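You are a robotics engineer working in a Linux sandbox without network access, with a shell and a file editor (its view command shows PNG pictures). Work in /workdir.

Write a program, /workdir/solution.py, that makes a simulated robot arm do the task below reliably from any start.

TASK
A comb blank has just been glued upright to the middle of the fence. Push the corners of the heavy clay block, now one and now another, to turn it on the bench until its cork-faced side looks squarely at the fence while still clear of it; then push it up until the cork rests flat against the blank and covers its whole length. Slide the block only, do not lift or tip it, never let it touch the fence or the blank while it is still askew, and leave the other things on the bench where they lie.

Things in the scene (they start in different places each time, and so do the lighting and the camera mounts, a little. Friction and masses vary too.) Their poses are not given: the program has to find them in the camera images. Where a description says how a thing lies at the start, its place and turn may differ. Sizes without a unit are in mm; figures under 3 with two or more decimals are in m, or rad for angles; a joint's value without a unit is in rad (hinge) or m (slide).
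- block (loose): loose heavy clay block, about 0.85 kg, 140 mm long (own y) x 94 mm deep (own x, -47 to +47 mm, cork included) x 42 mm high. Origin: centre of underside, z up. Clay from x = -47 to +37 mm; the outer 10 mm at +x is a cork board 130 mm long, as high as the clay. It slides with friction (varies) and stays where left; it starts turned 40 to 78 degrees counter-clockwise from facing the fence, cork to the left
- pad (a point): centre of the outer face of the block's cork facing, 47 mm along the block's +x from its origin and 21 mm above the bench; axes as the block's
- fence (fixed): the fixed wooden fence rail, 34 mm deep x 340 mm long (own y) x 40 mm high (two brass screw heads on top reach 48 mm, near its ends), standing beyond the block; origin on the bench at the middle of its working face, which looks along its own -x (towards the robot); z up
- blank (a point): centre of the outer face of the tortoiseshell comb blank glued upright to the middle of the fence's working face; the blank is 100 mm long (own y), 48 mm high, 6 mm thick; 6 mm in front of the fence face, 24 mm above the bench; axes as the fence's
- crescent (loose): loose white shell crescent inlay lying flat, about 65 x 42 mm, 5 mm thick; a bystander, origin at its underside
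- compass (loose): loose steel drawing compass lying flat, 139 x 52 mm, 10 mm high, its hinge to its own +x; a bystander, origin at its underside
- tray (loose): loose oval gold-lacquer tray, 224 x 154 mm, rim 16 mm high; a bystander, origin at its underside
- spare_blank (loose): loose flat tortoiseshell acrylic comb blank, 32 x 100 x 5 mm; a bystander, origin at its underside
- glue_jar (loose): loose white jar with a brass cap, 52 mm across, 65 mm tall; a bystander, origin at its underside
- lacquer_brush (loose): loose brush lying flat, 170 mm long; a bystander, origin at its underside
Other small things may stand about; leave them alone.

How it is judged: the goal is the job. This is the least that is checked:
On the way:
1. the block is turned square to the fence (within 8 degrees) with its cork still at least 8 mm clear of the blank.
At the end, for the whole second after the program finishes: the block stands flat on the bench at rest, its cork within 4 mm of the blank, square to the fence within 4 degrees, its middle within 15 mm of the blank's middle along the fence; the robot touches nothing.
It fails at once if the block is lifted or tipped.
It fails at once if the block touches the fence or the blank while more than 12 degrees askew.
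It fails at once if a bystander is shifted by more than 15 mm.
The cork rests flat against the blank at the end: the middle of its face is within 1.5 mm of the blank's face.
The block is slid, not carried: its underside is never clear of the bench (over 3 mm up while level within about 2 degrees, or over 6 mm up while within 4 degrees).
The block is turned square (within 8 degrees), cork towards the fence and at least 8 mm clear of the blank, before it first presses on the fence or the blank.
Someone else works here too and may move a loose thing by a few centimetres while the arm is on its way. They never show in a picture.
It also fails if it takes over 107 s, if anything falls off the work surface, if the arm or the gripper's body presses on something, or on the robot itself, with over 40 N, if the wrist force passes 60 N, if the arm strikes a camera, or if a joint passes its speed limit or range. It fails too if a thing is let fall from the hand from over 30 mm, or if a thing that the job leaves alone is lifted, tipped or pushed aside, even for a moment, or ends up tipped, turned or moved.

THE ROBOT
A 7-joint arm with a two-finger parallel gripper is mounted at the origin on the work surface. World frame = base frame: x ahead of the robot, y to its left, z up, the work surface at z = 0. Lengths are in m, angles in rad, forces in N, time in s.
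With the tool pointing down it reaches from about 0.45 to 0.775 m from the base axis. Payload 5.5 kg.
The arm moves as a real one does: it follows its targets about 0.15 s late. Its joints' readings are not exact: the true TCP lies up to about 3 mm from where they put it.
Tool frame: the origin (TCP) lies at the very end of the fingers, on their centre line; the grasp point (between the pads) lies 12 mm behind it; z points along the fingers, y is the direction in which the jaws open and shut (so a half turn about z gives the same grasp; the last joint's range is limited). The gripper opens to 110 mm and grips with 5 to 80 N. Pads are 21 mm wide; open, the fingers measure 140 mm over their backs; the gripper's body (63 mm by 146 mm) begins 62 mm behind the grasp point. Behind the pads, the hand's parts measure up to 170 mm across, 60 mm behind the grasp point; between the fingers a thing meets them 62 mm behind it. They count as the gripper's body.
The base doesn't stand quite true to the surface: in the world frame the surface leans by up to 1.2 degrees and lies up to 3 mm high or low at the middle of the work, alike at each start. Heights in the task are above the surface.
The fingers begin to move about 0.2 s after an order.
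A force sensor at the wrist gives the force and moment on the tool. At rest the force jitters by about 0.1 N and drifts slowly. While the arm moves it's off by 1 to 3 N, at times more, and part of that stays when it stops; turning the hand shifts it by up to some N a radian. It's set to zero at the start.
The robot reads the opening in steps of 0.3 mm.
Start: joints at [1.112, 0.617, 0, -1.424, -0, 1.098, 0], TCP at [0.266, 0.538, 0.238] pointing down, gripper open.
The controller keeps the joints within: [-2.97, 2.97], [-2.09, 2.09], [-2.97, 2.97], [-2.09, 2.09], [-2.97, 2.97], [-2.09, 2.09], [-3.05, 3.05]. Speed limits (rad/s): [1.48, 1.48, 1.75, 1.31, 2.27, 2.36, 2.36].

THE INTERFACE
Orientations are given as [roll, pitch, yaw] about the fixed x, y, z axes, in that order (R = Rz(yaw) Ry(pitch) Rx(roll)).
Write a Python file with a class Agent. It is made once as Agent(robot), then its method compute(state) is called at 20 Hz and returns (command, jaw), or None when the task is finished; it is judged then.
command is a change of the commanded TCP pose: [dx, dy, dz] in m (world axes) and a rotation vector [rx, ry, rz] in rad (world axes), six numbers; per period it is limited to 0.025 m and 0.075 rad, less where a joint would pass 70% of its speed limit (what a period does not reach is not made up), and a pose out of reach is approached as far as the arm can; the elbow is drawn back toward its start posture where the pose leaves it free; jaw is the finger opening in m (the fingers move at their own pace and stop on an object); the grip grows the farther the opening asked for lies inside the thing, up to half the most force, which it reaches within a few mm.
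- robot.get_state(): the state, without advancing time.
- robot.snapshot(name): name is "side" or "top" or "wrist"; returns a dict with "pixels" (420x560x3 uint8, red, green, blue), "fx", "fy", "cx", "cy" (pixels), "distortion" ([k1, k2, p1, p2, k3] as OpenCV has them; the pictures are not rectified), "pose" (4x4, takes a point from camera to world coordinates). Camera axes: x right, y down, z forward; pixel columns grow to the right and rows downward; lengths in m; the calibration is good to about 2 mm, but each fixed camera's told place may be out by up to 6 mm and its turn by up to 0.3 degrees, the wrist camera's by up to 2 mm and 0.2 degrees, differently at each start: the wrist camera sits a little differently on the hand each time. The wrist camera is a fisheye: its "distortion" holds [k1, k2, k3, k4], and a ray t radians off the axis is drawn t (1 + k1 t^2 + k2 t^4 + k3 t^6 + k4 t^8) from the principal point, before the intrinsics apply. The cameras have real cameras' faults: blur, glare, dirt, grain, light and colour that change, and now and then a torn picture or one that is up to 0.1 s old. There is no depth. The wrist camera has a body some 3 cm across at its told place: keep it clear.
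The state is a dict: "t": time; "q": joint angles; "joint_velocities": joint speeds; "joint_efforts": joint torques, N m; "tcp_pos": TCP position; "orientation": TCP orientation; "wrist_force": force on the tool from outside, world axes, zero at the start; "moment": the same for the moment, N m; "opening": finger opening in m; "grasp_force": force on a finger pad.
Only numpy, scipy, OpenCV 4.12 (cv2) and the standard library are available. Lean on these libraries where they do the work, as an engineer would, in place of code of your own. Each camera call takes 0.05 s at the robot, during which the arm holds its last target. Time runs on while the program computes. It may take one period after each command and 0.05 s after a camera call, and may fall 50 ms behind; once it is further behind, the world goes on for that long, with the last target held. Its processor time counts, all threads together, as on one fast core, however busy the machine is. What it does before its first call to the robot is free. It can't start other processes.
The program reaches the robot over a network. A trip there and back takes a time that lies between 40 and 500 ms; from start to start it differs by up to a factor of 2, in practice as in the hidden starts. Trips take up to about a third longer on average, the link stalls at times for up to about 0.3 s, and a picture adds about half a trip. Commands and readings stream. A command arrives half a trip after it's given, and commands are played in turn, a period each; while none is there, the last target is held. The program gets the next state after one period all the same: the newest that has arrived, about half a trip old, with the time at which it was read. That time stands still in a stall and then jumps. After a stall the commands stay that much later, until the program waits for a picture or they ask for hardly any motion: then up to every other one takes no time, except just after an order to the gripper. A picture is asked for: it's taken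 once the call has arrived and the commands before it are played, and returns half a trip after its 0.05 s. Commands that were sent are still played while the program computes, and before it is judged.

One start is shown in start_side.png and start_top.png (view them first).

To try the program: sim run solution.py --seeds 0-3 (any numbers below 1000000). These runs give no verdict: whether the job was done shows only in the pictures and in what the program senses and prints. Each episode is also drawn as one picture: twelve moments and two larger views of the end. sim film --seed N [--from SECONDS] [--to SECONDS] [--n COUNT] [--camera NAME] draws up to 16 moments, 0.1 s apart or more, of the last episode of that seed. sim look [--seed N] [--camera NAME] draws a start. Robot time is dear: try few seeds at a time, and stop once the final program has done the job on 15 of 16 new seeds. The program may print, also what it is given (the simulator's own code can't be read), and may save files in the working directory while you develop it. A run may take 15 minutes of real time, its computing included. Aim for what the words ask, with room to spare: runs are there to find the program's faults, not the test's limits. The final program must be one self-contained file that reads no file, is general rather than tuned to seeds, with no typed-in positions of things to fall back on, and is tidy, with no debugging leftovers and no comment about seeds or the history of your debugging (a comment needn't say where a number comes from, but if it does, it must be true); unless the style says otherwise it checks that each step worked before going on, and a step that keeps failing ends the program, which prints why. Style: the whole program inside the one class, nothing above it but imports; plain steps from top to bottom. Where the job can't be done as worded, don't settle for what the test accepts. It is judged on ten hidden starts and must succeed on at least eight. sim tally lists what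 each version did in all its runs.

View /workdir/start_side.png

View /workdir/start_top.png

```bash
cd /workdir; ls -la; sim --help; nproc; python3 -V
```

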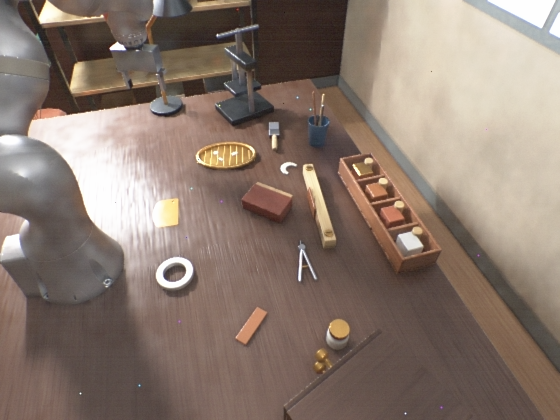

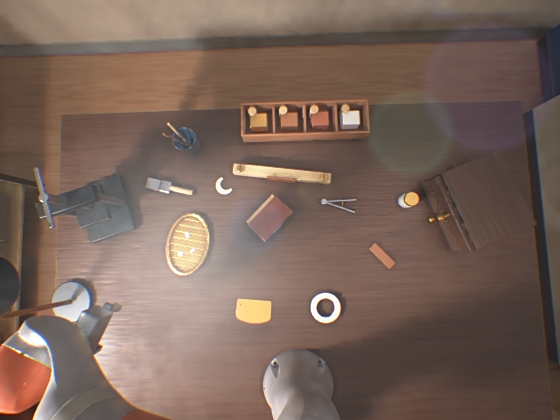

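```text
total 552
drwxr-xr-x  3 agent agent   4096 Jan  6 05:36 .
drwxr-xr-x 23 root  root    4096 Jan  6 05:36 ..
drwxr-xr-x  2 agent agent   4096 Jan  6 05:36 pics
-rw-r--r--  1 agent agent 313295 Jan  1  1970 start_side.png
-rw-r--r--  1 agent agent 233811 Jan  1  1970 start_top.png
usage: sim [-h] {run,look,film,tally} ...

positional arguments:
  {run,look,film,tally}

options:
  -h, --help            show this help message and exit
4
Python 3.13.15
```

```bash
cd /workdir; for c in run look film tally; do sim $c --help; done; ls pics; sim look --seed 1 --camera top; sim look --seed 2 --camera top;  sim look --seed 1 --camera wrist; ls pics; python3 -c "import matplotlib; print(1)"
```

```text
usage: sim run [-h] [--seeds SEEDS] [--film] program

positional arguments:
  program

options:
  -h, --help     show this help message and exit
  --seeds SEEDS
  --film
usage: sim look [-h] [--seed SEED] [--camera CAMERA]

options:
  -h, --help       show this help message and exit
  --seed SEED
  --camera CAMERA
usage: sim film [-h] [--seed SEED] [--from START] [--to STOP] [--n N]
                [--camera CAMERA]

options:
  -h, --help       show this help message and exit
  --seed SEED
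  --from START
  --to STOP
  --n N
  --camera CAMERA
usage: sim tally [-h] [program]

positional arguments:
  program

options:
  -h, --help  show this help message and exit
picture: /workdir/pics/look_1.png
picture: /workdir/pics/look_2.png
picture: /workdir/pics/look_3.png
look_1.png
look_2.png
look_3.png
Traceback (most recent call last):
  File "<string>", line 1, in <module>
    import matplotlib; print(1)
    ^^^^^^^^^^^^^^^^^
ModuleNotFoundError: No module named 'matplotlib'
```

View /workdir/pics/look_1.png

View /workdir/pics/look_2.png

View /workdir/pics/look_3.png

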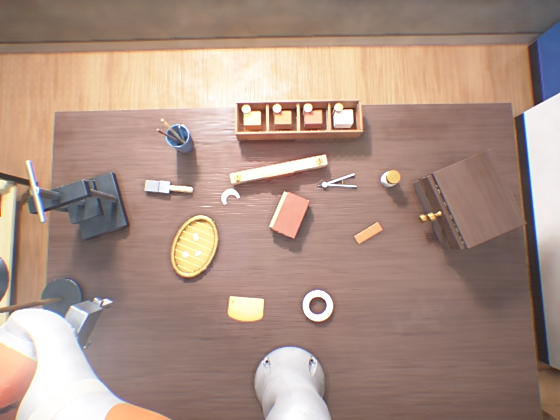

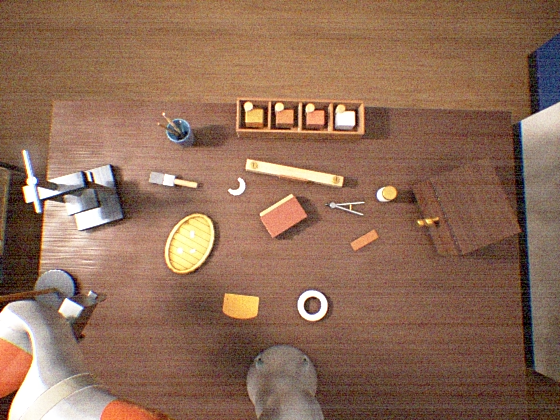

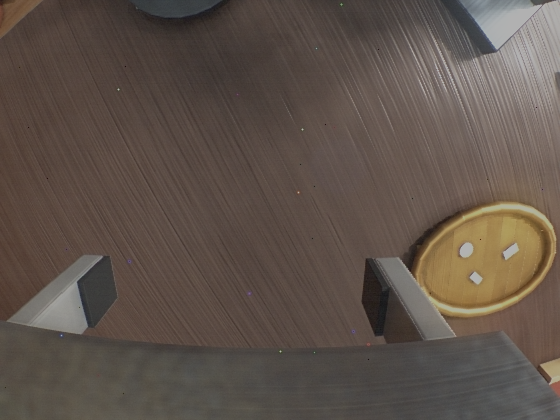

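```bash
cd /workdir; mkdir -p d; cat > probe0.py <<'E'
import numpy as np, pickle, time, os
class Agent:
    def __init__(s, robot):
        s.r=robot
    def compute(s, st):
        np.set_printoptions(precision=4,suppress=True)
        o={'st':st}
        print(st)
        for n in ['top','side','wrist']:
            p=s.r.snapshot(n); o[n]=p
            print(n,{k:v for k,v in p.items() if k!='pixels'}, s.r.get_state()['t'])
        k=len(os.listdir('/workdir/d'))
        pickle.dump(o,open(f'/workdir/d/p0_{k}.pkl','wb'))
        return None
E
sim run probe0.py --seeds 0-1; ls d pics
for s in 3 4 5 6 7 8 9 10 11 12 13 14; do sim look --seed $s --camera top; done
```

```text
seed 0: ran (2.1 s)
  peaks (forces smoothed over 0.04 s; joint_speed as a share of its limit): {'wrist_N': 0.05, 'joint_speed': 0.0}
  printed:
    {'t': 0.0, 'q': array([ 1.112 ,  0.6173,  0.    , -1.4244, -0.    ,  1.0983,  0.    ]), 'joint_velocities': array([-0.0023, -0.0014, -0.0016, -0.0003,  0.0008,  0.0036,  0.0004]), 'joint_efforts': array([ -0.9494, -60.2033,  -0.9251,  24.6727,  -0.6891,   0.0079,
             0.011 ]), 'tcp_pos': array([0.2657, 0.538 , 0.2375]), 'orientation': array([ 3.1416,  0.0016, -2.0296]), 'wrist_force': array([0., 0., 0.]), 'moment': array([-0.0044, -0.0028, -0.0066]), 'grasp_force': 0.0, 'opening': 0.11036599999999999}
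    top {'fx': 342.4925, 'fy': 342.09875, 'cx': 279.115, 'cy': 208.65125, 'distortion': array([-0.0547,  0.0615,  0.0004,  0.0008, -0.0205]), 'pose': array([[-0.0074, -0.9968,  0.08  ,  0.5009],
           [-1.    ,  0.0077,  0.0039,  0.0123],
           [-0.0045, -0.08  , -0.9968,  1.1826],
           [ 0.    ,  0.    ,  0.    ,  1.    ]])} 0.1917
    side {'fx': 379.93375, 'fy': 379.435, 'cx': 279.43, 'cy': 208.17, 'distortion': array([-0.0513,  0.063 , -0.0003,  0.0013, -0.0217]), 'pose': array([[ 0.97  , -0.1776,  0.1663,  0.4039],
           [-0.2431, -0.6801,  0.6916, -0.7688],
           [-0.0097, -0.7113, -0.7028,  0.844 ],
           [ 0.    ,  0.    ,  0.    ,  1.    ]])} 0.4667
    wrist {'fx': 366.8875, 'fy': 366.625, 'cx': 279.5, 'cy': 209.5, 'distortion': array([-0.012,  0.   ,  0.   ,  0.   ]), 'pose': array([[ 0.8968, -0.426 , -0.1194,  0.3132],
           [-0.4424, -0.8632, -0.2434,  0.5923],
           [ 0.0006,  0.2711, -0.9625,  0.3749],
           [ 0.    ,  0.    ,  0.    ,  1.    ]])} 0.7167
seed 1: ran (1.92 s)
  peaks (forces smoothed over 0.04 s; joint_speed as a share of its limit): {'wrist_N': 0.05, 'joint_speed': 0.0}
  printed:
    {'t': 0.0, 'q': array([ 1.112 ,  0.6173,  0.    , -1.4244,  0.    ,  1.0983, -0.    ]), 'joint_velocities': array([-0.002 , -0.0005,  0.0025,  0.0016,  0.0011,  0.0019,  0.001 ]), 'joint_efforts': array([ -0.9478, -60.1913,  -0.9193,  24.6869,  -0.6784,   0.0125,
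             0.0108]), 'tcp_pos': array([0.2657, 0.538 , 0.2375]), 'orientation': array([ 3.1416,  0.0016, -2.0296]), 'wrist_force': array([0., 0., 0.]), 'moment': array([ 0.0065, -0.0149,  0.0044]), 'grasp_force': 0.0, 'opening': 0.11036599999999999}
    top {'fx': 342.4925, 'fy': 342.09875, 'cx': 279.115, 'cy': 208.65125, 'distortion': array([-0.0547,  0.0615,  0.0004,  0.0008, -0.0205]), 'pose': array([[-0.0202, -0.9958,  0.0895,  0.4837],
           [-0.9998,  0.0209,  0.0074,  0.0227],
           [-0.0092, -0.0894, -0.996 ,  1.204 ],
           [ 0.    ,  0.    ,  0.    ,  1.    ]])} 0.1583
    side {'fx': 379.93375, 'fy': 379.435, 'cx': 279.43, 'cy': 208.17, 'distortion': array([-0.0513,  0.063 , -0.0003,  0.0013, -0.0217]), 'pose': array([[ 0.9631, -0.2139,  0.1635,  0.4037],
           [-0.2669, -0.6791,  0.6838, -0.7546],
           [-0.0352, -0.7022, -0.7111,  0.8585],
           [ 0.    ,  0.    ,  0.    ,  1.    ]])} 0.3333
    wrist {'fx': 366.8875, 'fy': 366.625, 'cx': 279.5, 'cy': 209.5, 'distortion': array([-0.012,  0.   ,  0.   ,  0.   ]), 'pose': array([[ 0.8968, -0.426 , -0.1194,  0.3132],
           [-0.4424, -0.8632, -0.2434,  0.5923],
           [ 0.0006,  0.2711, -0.9625,  0.3749],
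           [ 0.    ,  0.    ,  0.    ,  1.    ]])} 0.5333
2 run
d:
p0_0.pkl
p0_1.pkl

pics:
look_1.png
look_2.png
look_3.png
picture: /workdir/pics/look_4.png
picture: /workdir/pics/look_5.png
picture: /workdir/pics/look_6.png
picture: /workdir/pics/look_7.png
picture: /workdir/pics/look_8.png
picture: /workdir/pics/look_9.png
picture: /workdir/pics/look_10.png
picture: /workdir/pics/look_11.png
picture: /workdir/pics/look_12.png
picture: /workdir/pics/look_13.png
picture: /workdir/pics/look_14.png
picture: /workdir/pics/look_15.png
```

```bash
cd /workdir; python3 -c "
import cv2,numpy as np
ims=[cv2.resize(cv2.imread(f'pics/look_{i}.png')[120:290,170:400],None,fx=2,fy=2,interpolation=cv2.INTER_CUBIC) for i in range(4,16)]
cv2.imwrite('m.png',np.vstack([np.hstack(ims[i*4:i*4+4]) for i in range(3)]))"
```

View /workdir/m.png

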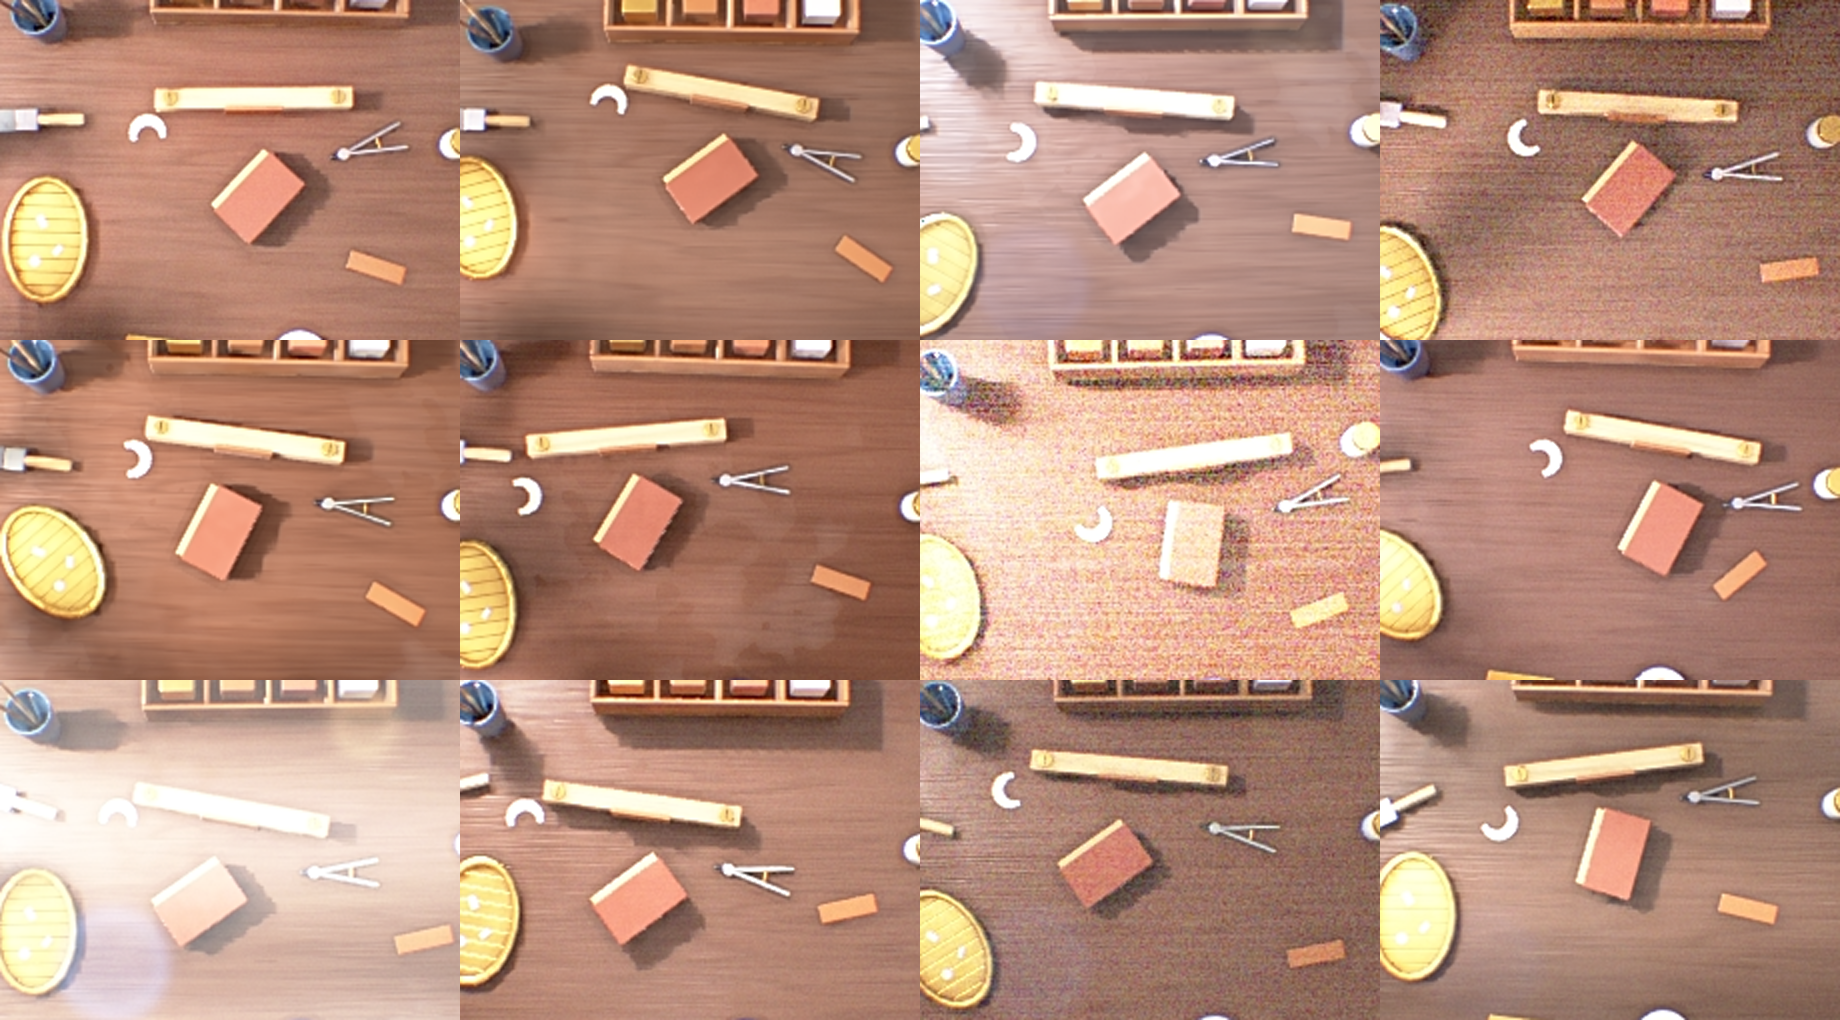

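```bash
cd /workdir; for s in $(seq 15 38); do sim look --seed $s --camera top >/dev/null; done; ls pics | wc -l
cat > vis.py <<'E'
import numpy as np, cv2
def rot(a): return np.array([[np.cos(a),-np.sin(a)],[np.sin(a),np.cos(a)]])
def project(pic,P):
    T=pic['pose']; c=(P.reshape(-1,3)-T[:3,3])@T[:3,:3]
    K=np.array([[pic['fx'],0,pic['cx']],[0,pic['fy'],pic['cy']],[0,0,1]])
    D=np.asarray(pic['distortion'],float)
    if len(D)==4: uv=cv2.fisheye.distortPoints((c[:,:2]/c[:,2:])[None],K,D)
    else: uv=cv2.projectPoints(c,np.zeros(3),np.zeros(3),K,D)[0]
    return uv.reshape(P.shape[:-1]+(2,)).astype(np.float32)
def plan(pic,centre,half,step,z):
    g=np.arange(-half,half+step/2,step)
    X,Y=np.meshgrid(g+centre[0],g+centre[1])
    uv=project(pic,np.dstack([X,Y,np.full_like(X,z)]))
    return cv2.remap(pic['pixels'].astype(np.float32),uv,None,cv2.INTER_LINEAR,borderMode=cv2.BORDER_REPLICATE)
def search(pic,kind,centre,reach,angles,step):
    half=reach+(0.19 if kind=='fence' else 0.1)
    im=plan(pic,centre,half,step,0.041)
    n=im.shape[0]; m=(n-1)/2; k=int(reach/step)
    best=(-1,None)
    for a in angles:
        M=np.c_[rot(a),m-rot(a)@[m,m]]
        w=cv2.warpAffine(im,M,(n,n),flags=cv2.INTER_LINEAR|cv2.WARP_INVERSE_MAP,borderMode=cv2.BORDER_REPLICATE)
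        S=cv2.integral(w)
        def box(x0,x1,y0,y1):
            a0,a1,b0,b1=[int(round(m+.5+v/1000/step))-k for v in (x0,x1,y0,y1)]
            q=2*k+1
            return ((S[b1:b1+q,a1:a1+q]-S[b0:b0+q,a1:a1+q]-S[b1:b1+q,a0:a0+q]+S[b0:b0+q,a0:a0+q])/((a1-a0)*(b1-b0))).astype(np.float32)
        L=lambda d:np.maximum(d@np.float32([.3,.5,.2]),0)
        N=lambda d:np.sqrt((d*d)@np.float32([1,1,1])/3)
        if kind=='fence':
            t=[L(box(2,32,y,y+85)-box(x,x+12,y,y+85)) for y in(-170,-85,0,85) for x in(-16,36)]
            t+=[L(box(2,32,-169,-155)-box(2,32,-185,-171)),L(box(2,32,155,169)-box(2,32,171,185))]*2
        else:
            t=[]
            for y in(-65,0):
                cork=box(37,47,y,y+65)
                t+=[L(cork-box(25,36,y,y+65)),L(cork-box(48,58,y,y+65)),N(box(-46,-36,y,y+65)-box(-58,-48,y,y+65))]
            for x in(-46,-5):
                t+=[N(box(x,x+41,59,69)-box(x,x+41,71,81)),N(box(x,x+41,-69,-59)-box(x,x+41,-81,-71))]
        s=np.exp(np.mean(np.log(np.array(t)+1),0))
        if kind=='block':
            q=np.array([box(x,x+36,y,y+43) for x in(-42,-6) for y in(-65,-22,22)])
            s=s-np.mean(N(q-q.mean(0)),0)
        _,v,_,(i,j)=cv2.minMaxLoc(s)
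        if v>best[0]: best=(v,np.r_[centre+rot(a)@(np.array([i,j])-k)*step,a])
    return best
E
cat > t1.py <<'E'
from vis import *; import pickle,time
pic=pickle.load(open('d/p0_0.pkl','rb'))['top']
out=[]
for i in [1,2]+list(range(4,40)):
    im=cv2.imread(f'pics/look_{i}.png'); pic['pixels']=im[...,::-1].copy()
    t=time.process_time()
    sf,f=search(pic,'fence',np.array([.68,0]),.2,np.radians(np.arange(-30,31,2)),.004)
    t1=time.process_time()
    sb,b=search(pic,'block',f[:2]+rot(f[2])@[-.17,0],.13,f[2]+np.radians(np.arange(20,101,4)),.003)
    r=rot(-f[2])@(b[:2]-f[:2])
    print(i,round(sf),round(sb),f.round(3),(r*1000).round(),np.degrees(b[2]-f[2]).round(),round(t1-t,2),round(time.process_time()-t1,2))
    for p,(x0,x1,y) in((f,(0,.034,.17)),(b,(-.047,.047,.07)),(b,(.037,.047,.065))):
        P=np.array([[x0,-y],[x1,-y],[x1,y],[x0,y]])@rot(p[2]).T+p[:2]
        cv2.polylines(im,[project(pic,np.c_[P,[.041]*4]).round().astype(np.int32)],True,(0,255,0))
    out.append(im[120:290,170:400])
out+=[out[0]*0]*2
cv2.imwrite('m.png',np.vstack([np.hstack(out[i*8:i*8+8]) for i in range(5)]))
E
python3 t1.py
```

View /workdir/m.png

```text
39
1 106 70 [0.711 0.03  0.175] [-145.   -6.] 56.0 0.07 0.04
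2 123 76 [ 0.696 -0.02  -0.209] [-136.   12.] 44.0 0.07 0.04
4 111 69 [ 0.708 -0.032  0.   ] [-149.   -0.] 44.0 0.07 0.04
5 105 67 [ 0.72  -0.041 -0.209] [-136.   -7.] 48.0 0.07 0.04
6 100 62 [ 0.708  0.037 -0.105] [-153.   -9.] 44.0 0.07 0.04
7 100 64 [ 0.693 -0.037 -0.07 ] [-124.   10.] 52.0 0.07 0.04
8 111 76 [ 0.707 -0.012 -0.14 ] [-144.   25.] 68.0 0.07 0.04
9 121 75 [0.716 0.119 0.07 ] [-131.   -8.] 52.0 0.07 0.04
10 74 44 [ 0.679 -0.068  0.105] [-133.   25.] 76.0 0.07 0.04
11 116 73 [ 0.711 -0.079 -0.175] [-139.  -20.] 72.0 0.06 0.04
12 31 24 [ 0.658  0.013 -0.209] [-151.   23.] 44.0 0.07 0.04
13 107 61 [ 0.668  0.095 -0.175] [-145.  -17.] 44.0 0.07 0.04
14 114 57 [ 0.729  0.047 -0.105] [-151.   28.] 40.0 0.07 0.04
15 115 65 [0.734 0.018 0.105] [-137.    3.] 68.0 0.07 0.04
16 121 67 [ 0.709  0.002 -0.209] [-140.  -20.] 52.0 0.07 0.04
17 106 68 [ 0.656  0.006 -0.07 ] [-136.  -30.] 72.0 0.07 0.04
18 103 70 [ 0.735 -0.05  -0.105] [-148.  -11.] 64.0 0.07 0.04
19 72 38 [ 0.699  0.049 -0.209] [-128.    7.] 60.0 0.07 0.04
20 117 72 [ 0.711  0.03  -0.209] [-147.   11.] 60.0 0.07 0.04
21 103 56 [ 0.69   0.052 -0.035] [-142.  -32.] 80.0 0.07 0.04
22 108 74 [ 0.71   0.007 -0.175] [-138.   27.] 44.0 0.07 0.04
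23 102 63 [ 0.708 -0.11   0.07 ] [-146.   36.] 72.0 0.07 0.04
24 108 70 [ 0.705 -0.018 -0.209] [-131.   21.] 48.0 0.07 0.04
25 119 79 [ 0.664  0.009 -0.035] [-138.    6.] 44.0 0.07 0.04
26 119 72 [ 0.694 -0.065 -0.035] [-154.  -16.] 68.0 0.07 0.04
27 127 72 [ 0.671 -0.096  0.035] [-130.   -0.] 48.0 0.07 0.04
28 107 65 [ 0.707 -0.091 -0.105] [-127.   21.] 48.0 0.07 0.04
29 107 64 [ 0.667  0.072 -0.209] [-153.   -7.] 76.0 0.07 0.04
30 104 74 [ 0.693 -0.066 -0.105] [-155.  -32.] 56.0 0.07 0.04
31 107 62 [ 0.67  -0.048  0.035] [-131.   21.] 44.0 0.07 0.04
32 116 78 [ 0.709 -0.106 -0.07 ] [-137.  -30.] 48.0 0.07 0.04
33 80 55 [ 0.73   0.081 -0.07 ] [-135.   30.] 64.0 0.07 0.04
34 106 74 [ 0.71  -0.045 -0.14 ] [-140.   -7.] 60.0 0.07 0.04
35 119 58 [0.658 0.059 0.035] [-138.   21.] 72.0 0.07 0.04
36 117 70 [ 0.657 -0.032  0.175] [-155.  -30.] 72.0 0.08 0.05
37 108 64 [ 0.702 -0.03  -0.07 ] [-136.   -2.] 72.0 0.07 0.04
38 97 65 [0.699 0.021 0.07 ] [-145.   -5.] 44.0 0.07 0.05
39 118 67 [ 0.74  -0.008  0.   ] [-125.  -30.] 60.0 0.08 0.05
```

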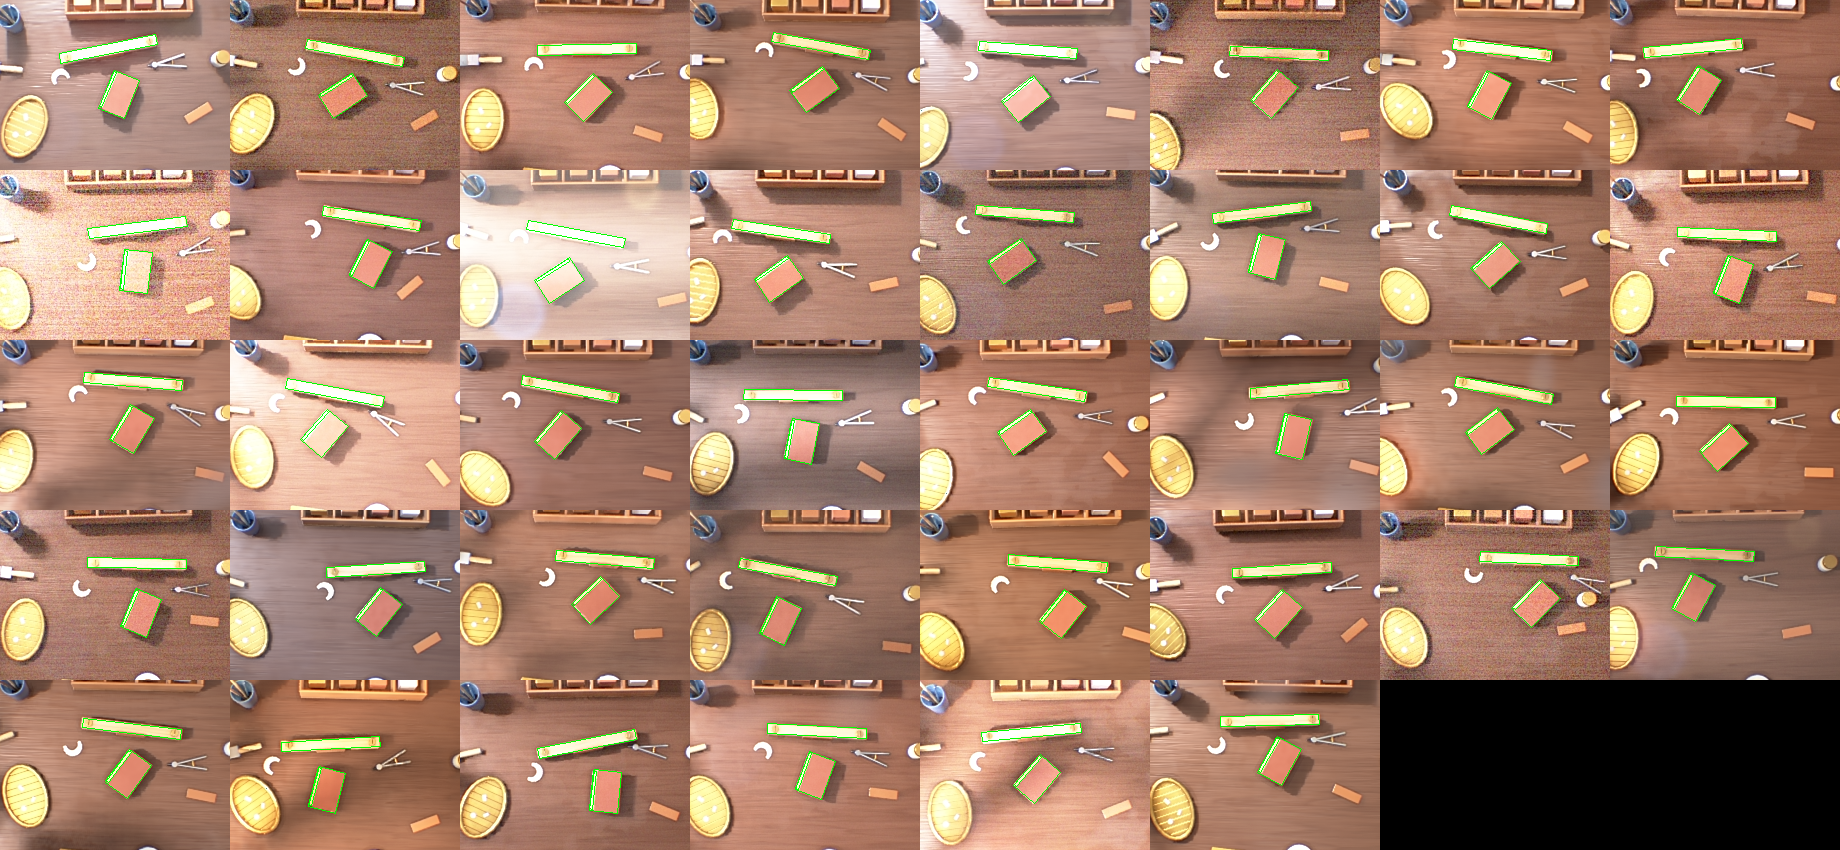

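```bash
cd /workdir; cat vis.py > probe1.py; cat >> probe1.py <<'E'
import pickle,os
from scipy.spatial.transform import Rotation as Ro
class Agent:
    def __init__(s, robot):
        s.r=robot; s.g=s.run(); s.jaw=0.0; s.log=[]; s.pics={}
    def compute(s, st):
        s.st=st; s.log.append((st,getattr(s,'cmd',None)))
        c=next(s.g,None)
        if c is None:
            pickle.dump((s.pics,s.log),open(f'/workdir/d/p1_{len(os.listdir("/workdir/d"))}.pkl','wb')); return None
        return c,s.jaw
    def move(s,p,v=.3):
        a=s.cmd.copy(); d=np.array(p)-a
        n=int(max(np.linalg.norm(d[:3])/v,abs(d[3])/1.2,.2)*1.57*20)+1
        for i in range(n):
            q=a+d*(1-np.cos(np.pi*(i+1)/n))/2; e=q-s.cmd; s.cmd=q
            yield np.r_[e[:3],0,0,e[3]]
    def wait(s,n):
        for i in range(n): yield np.zeros(6)
    def snap(s,name,cams=('wrist',)):
        yield from s.wait(10)
        for c in cams: s.pics[name+c]=s.r.snapshot(c)
        st=s.r.get_state(); print(name,st['t'],((st['tcp_pos']-s.cmd[:3])*1000).round(2),st['orientation'].round(4),s.cmd[3].round(4),st['wrist_force'].round(1),st['opening'])
    def run(s):
        s.cmd=np.r_[s.st['tcp_pos'],s.st['orientation'][2]+np.pi]
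        pic=s.pics['top']=s.r.snapshot('top')
        sf,f=search(pic,'fence',np.array([.68,0]),.2,np.radians(np.arange(-30,31,2)),.004)
        sb,b=search(pic,'block',f[:2]+rot(f[2])@[-.17,0],.13,f[2]+np.radians(np.arange(20,101,4)),.003)
        s.pics['f']=f; s.pics['b']=b; print(f,b)
        at=lambda p,x,y,z,a=0:np.r_[p[:2]+rot(p[2])@[x,y],z,p[2]+a]
        yield from s.move(at(f,-.06,0,.2))
        yield from s.snap('fence')
        yield from s.move(at(b,-.055,0,.15))
        yield from s.snap('block')
        yield from s.move(at(b,.075,-.05,.075))
        yield from s.snap('cork')
        yield from s.move(at(b,-.075,.05,.075))
        yield from s.snap('back',('wrist','side'))
EOF
E
sed -i '$d' probe1.py; sim run probe1.py --seeds 10-13; ls d
```

```text
seed 10: ran (13.17 s, 0.08 s of it while the program computed)
  peaks (forces smoothed over 0.04 s; joint_speed as a share of its limit): {'wrist_N': 2.26, 'joint_speed': 0.56}
  printed:
    [ 0.69548027 -0.09104044 -0.13962634] [ 0.55554595 -0.09125152  1.11701072]
    fence 5.1583 [-0.   -0.01  0.  ] [3.1416e+00 1.6000e-03 3.0020e+00] -0.1396 [ 0.4  0.5 -0.1] 0.000556
    block 7.725 [ 0.    0.01 -0.  ] [ 3.1416e+00  1.6000e-03 -2.0246e+00] 1.117 [ 0.  -0.1  0.1] 0.000556
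    cork 9.475 [0. 0. 0.] [-3.1416e+00  1.6000e-03 -2.0246e+00] 1.117 [ 0.  -0.3 -0. ] 0.000556
    back 11.75 [0.   0.01 0.  ] [ 3.1416e+00  1.6000e-03 -2.0246e+00] 1.117 [-0.1 -0.1  0.2] 0.000556
seed 11: ran (11.62 s, 0.1 s of it while the program computed)
  peaks (forces smoothed over 0.04 s; joint_speed as a share of its limit): {'wrist_N': 2.45, 'joint_speed': 0.69}
  printed:
    [ 0.65593845  0.02147189 -0.20943951] [0.51392387 0.07445043 0.62831853]
    fence 4.55 [-0.   -0.01 -0.  ] [3.1416e+00 1.6000e-03 2.9322e+00] -0.2094 [-0.6  0.6  0.2] 0.000556
    block 6.4583 [0. 0. 0.] [-3.1416e+00  1.6000e-03 -2.5133e+00] 0.6283 [-0.4  0.1  0.1] 0.000556
    cork 8.1417 [-0.  0.  0.] [-3.1416e+00  1.6000e-03 -2.5133e+00] 0.6283 [-0.3 -0.   0.1] 0.000556
    back 10.2083 [ 0.7   0.03 -0.  ] [ 3.1416e+00  1.6000e-03 -2.5133e+00] 0.6283 [-0.3  0.1  0.2] 0.000556
seed 12: ran (10.78 s, 0.09 s of it while the program computed)
  peaks (forces smoothed over 0.04 s; joint_speed as a share of its limit): {'wrist_N': 2.82, 'joint_speed': 0.68}
  printed:
    [ 0.66792411  0.08652267 -0.13962634] [0.52206619 0.0894383  0.62831853]
    fence 4.0833 [-0.   -0.01 -0.  ] [-3.1416e+00  1.6000e-03  3.0020e+00] -0.1396 [ 0.   0.8 -0. ] 0.000556
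    block 5.9 [ 0.  0. -0.] [ 3.1416e+00  1.6000e-03 -2.5133e+00] 0.6283 [-0.1  0.3 -0. ] 0.000556
    cork 7.4667 [-0.01  0.    0.  ] [ 3.1416e+00  1.6000e-03 -2.5133e+00] 0.6283 [-0.2  0.2  0.2] 0.000556
    back 9.425 [ 1.22  0.05 -0.  ] [-3.1416e+00  1.6000e-03 -2.5133e+00] 0.6283 [-0.2  0.4  0.2] 0.000556
seed 13: ran (11.34 s, 0.08 s of it while the program computed)
  peaks (forces smoothed over 0.04 s; joint_speed as a share of its limit): {'wrist_N': 3.78, 'joint_speed': 0.7}
  printed:
    [ 0.72919444  0.04711589 -0.10471976] [0.57996411 0.08912285 0.59341195]
    fence 4.4917 [-0.   -0.01 -0.  ] [-3.1416e+00  1.6000e-03  3.0369e+00] -0.1047 [0.9 1.  0. ] 0.000556
    block 6.25 [ 0. -0.  0.] [-3.1416e+00  1.6000e-03 -2.5482e+00] 0.5934 [0.3 0.7 0.2] 0.000556
    cork 7.8917 [-0.01 -0.   -0.  ] [ 3.1416e+00  1.6000e-03 -2.5482e+00] 0.5934 [0.4 0.6 0.1] 0.000556
    back 9.975 [ 7.69  0.08 -0.01] [ 3.1416e+00  1.6000e-03 -2.5482e+00] 0.5934 [ 0.5  0.5 -0.1] 0.000556
seed 10 drawn, picture: /workdir/pics/film_6_10.png
seed 11 drawn, picture: /workdir/pics/film_6_11.png
seed 12 drawn, picture: /workdir/pics/film_6_12.png
seed 13 drawn, picture: /workdir/pics/film_6_13.png
4 run
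p0_0.pkl
p0_1.pkl
p1_2.pkl
p1_3.pkl
p1_4.pkl
p1_5.pkl
```

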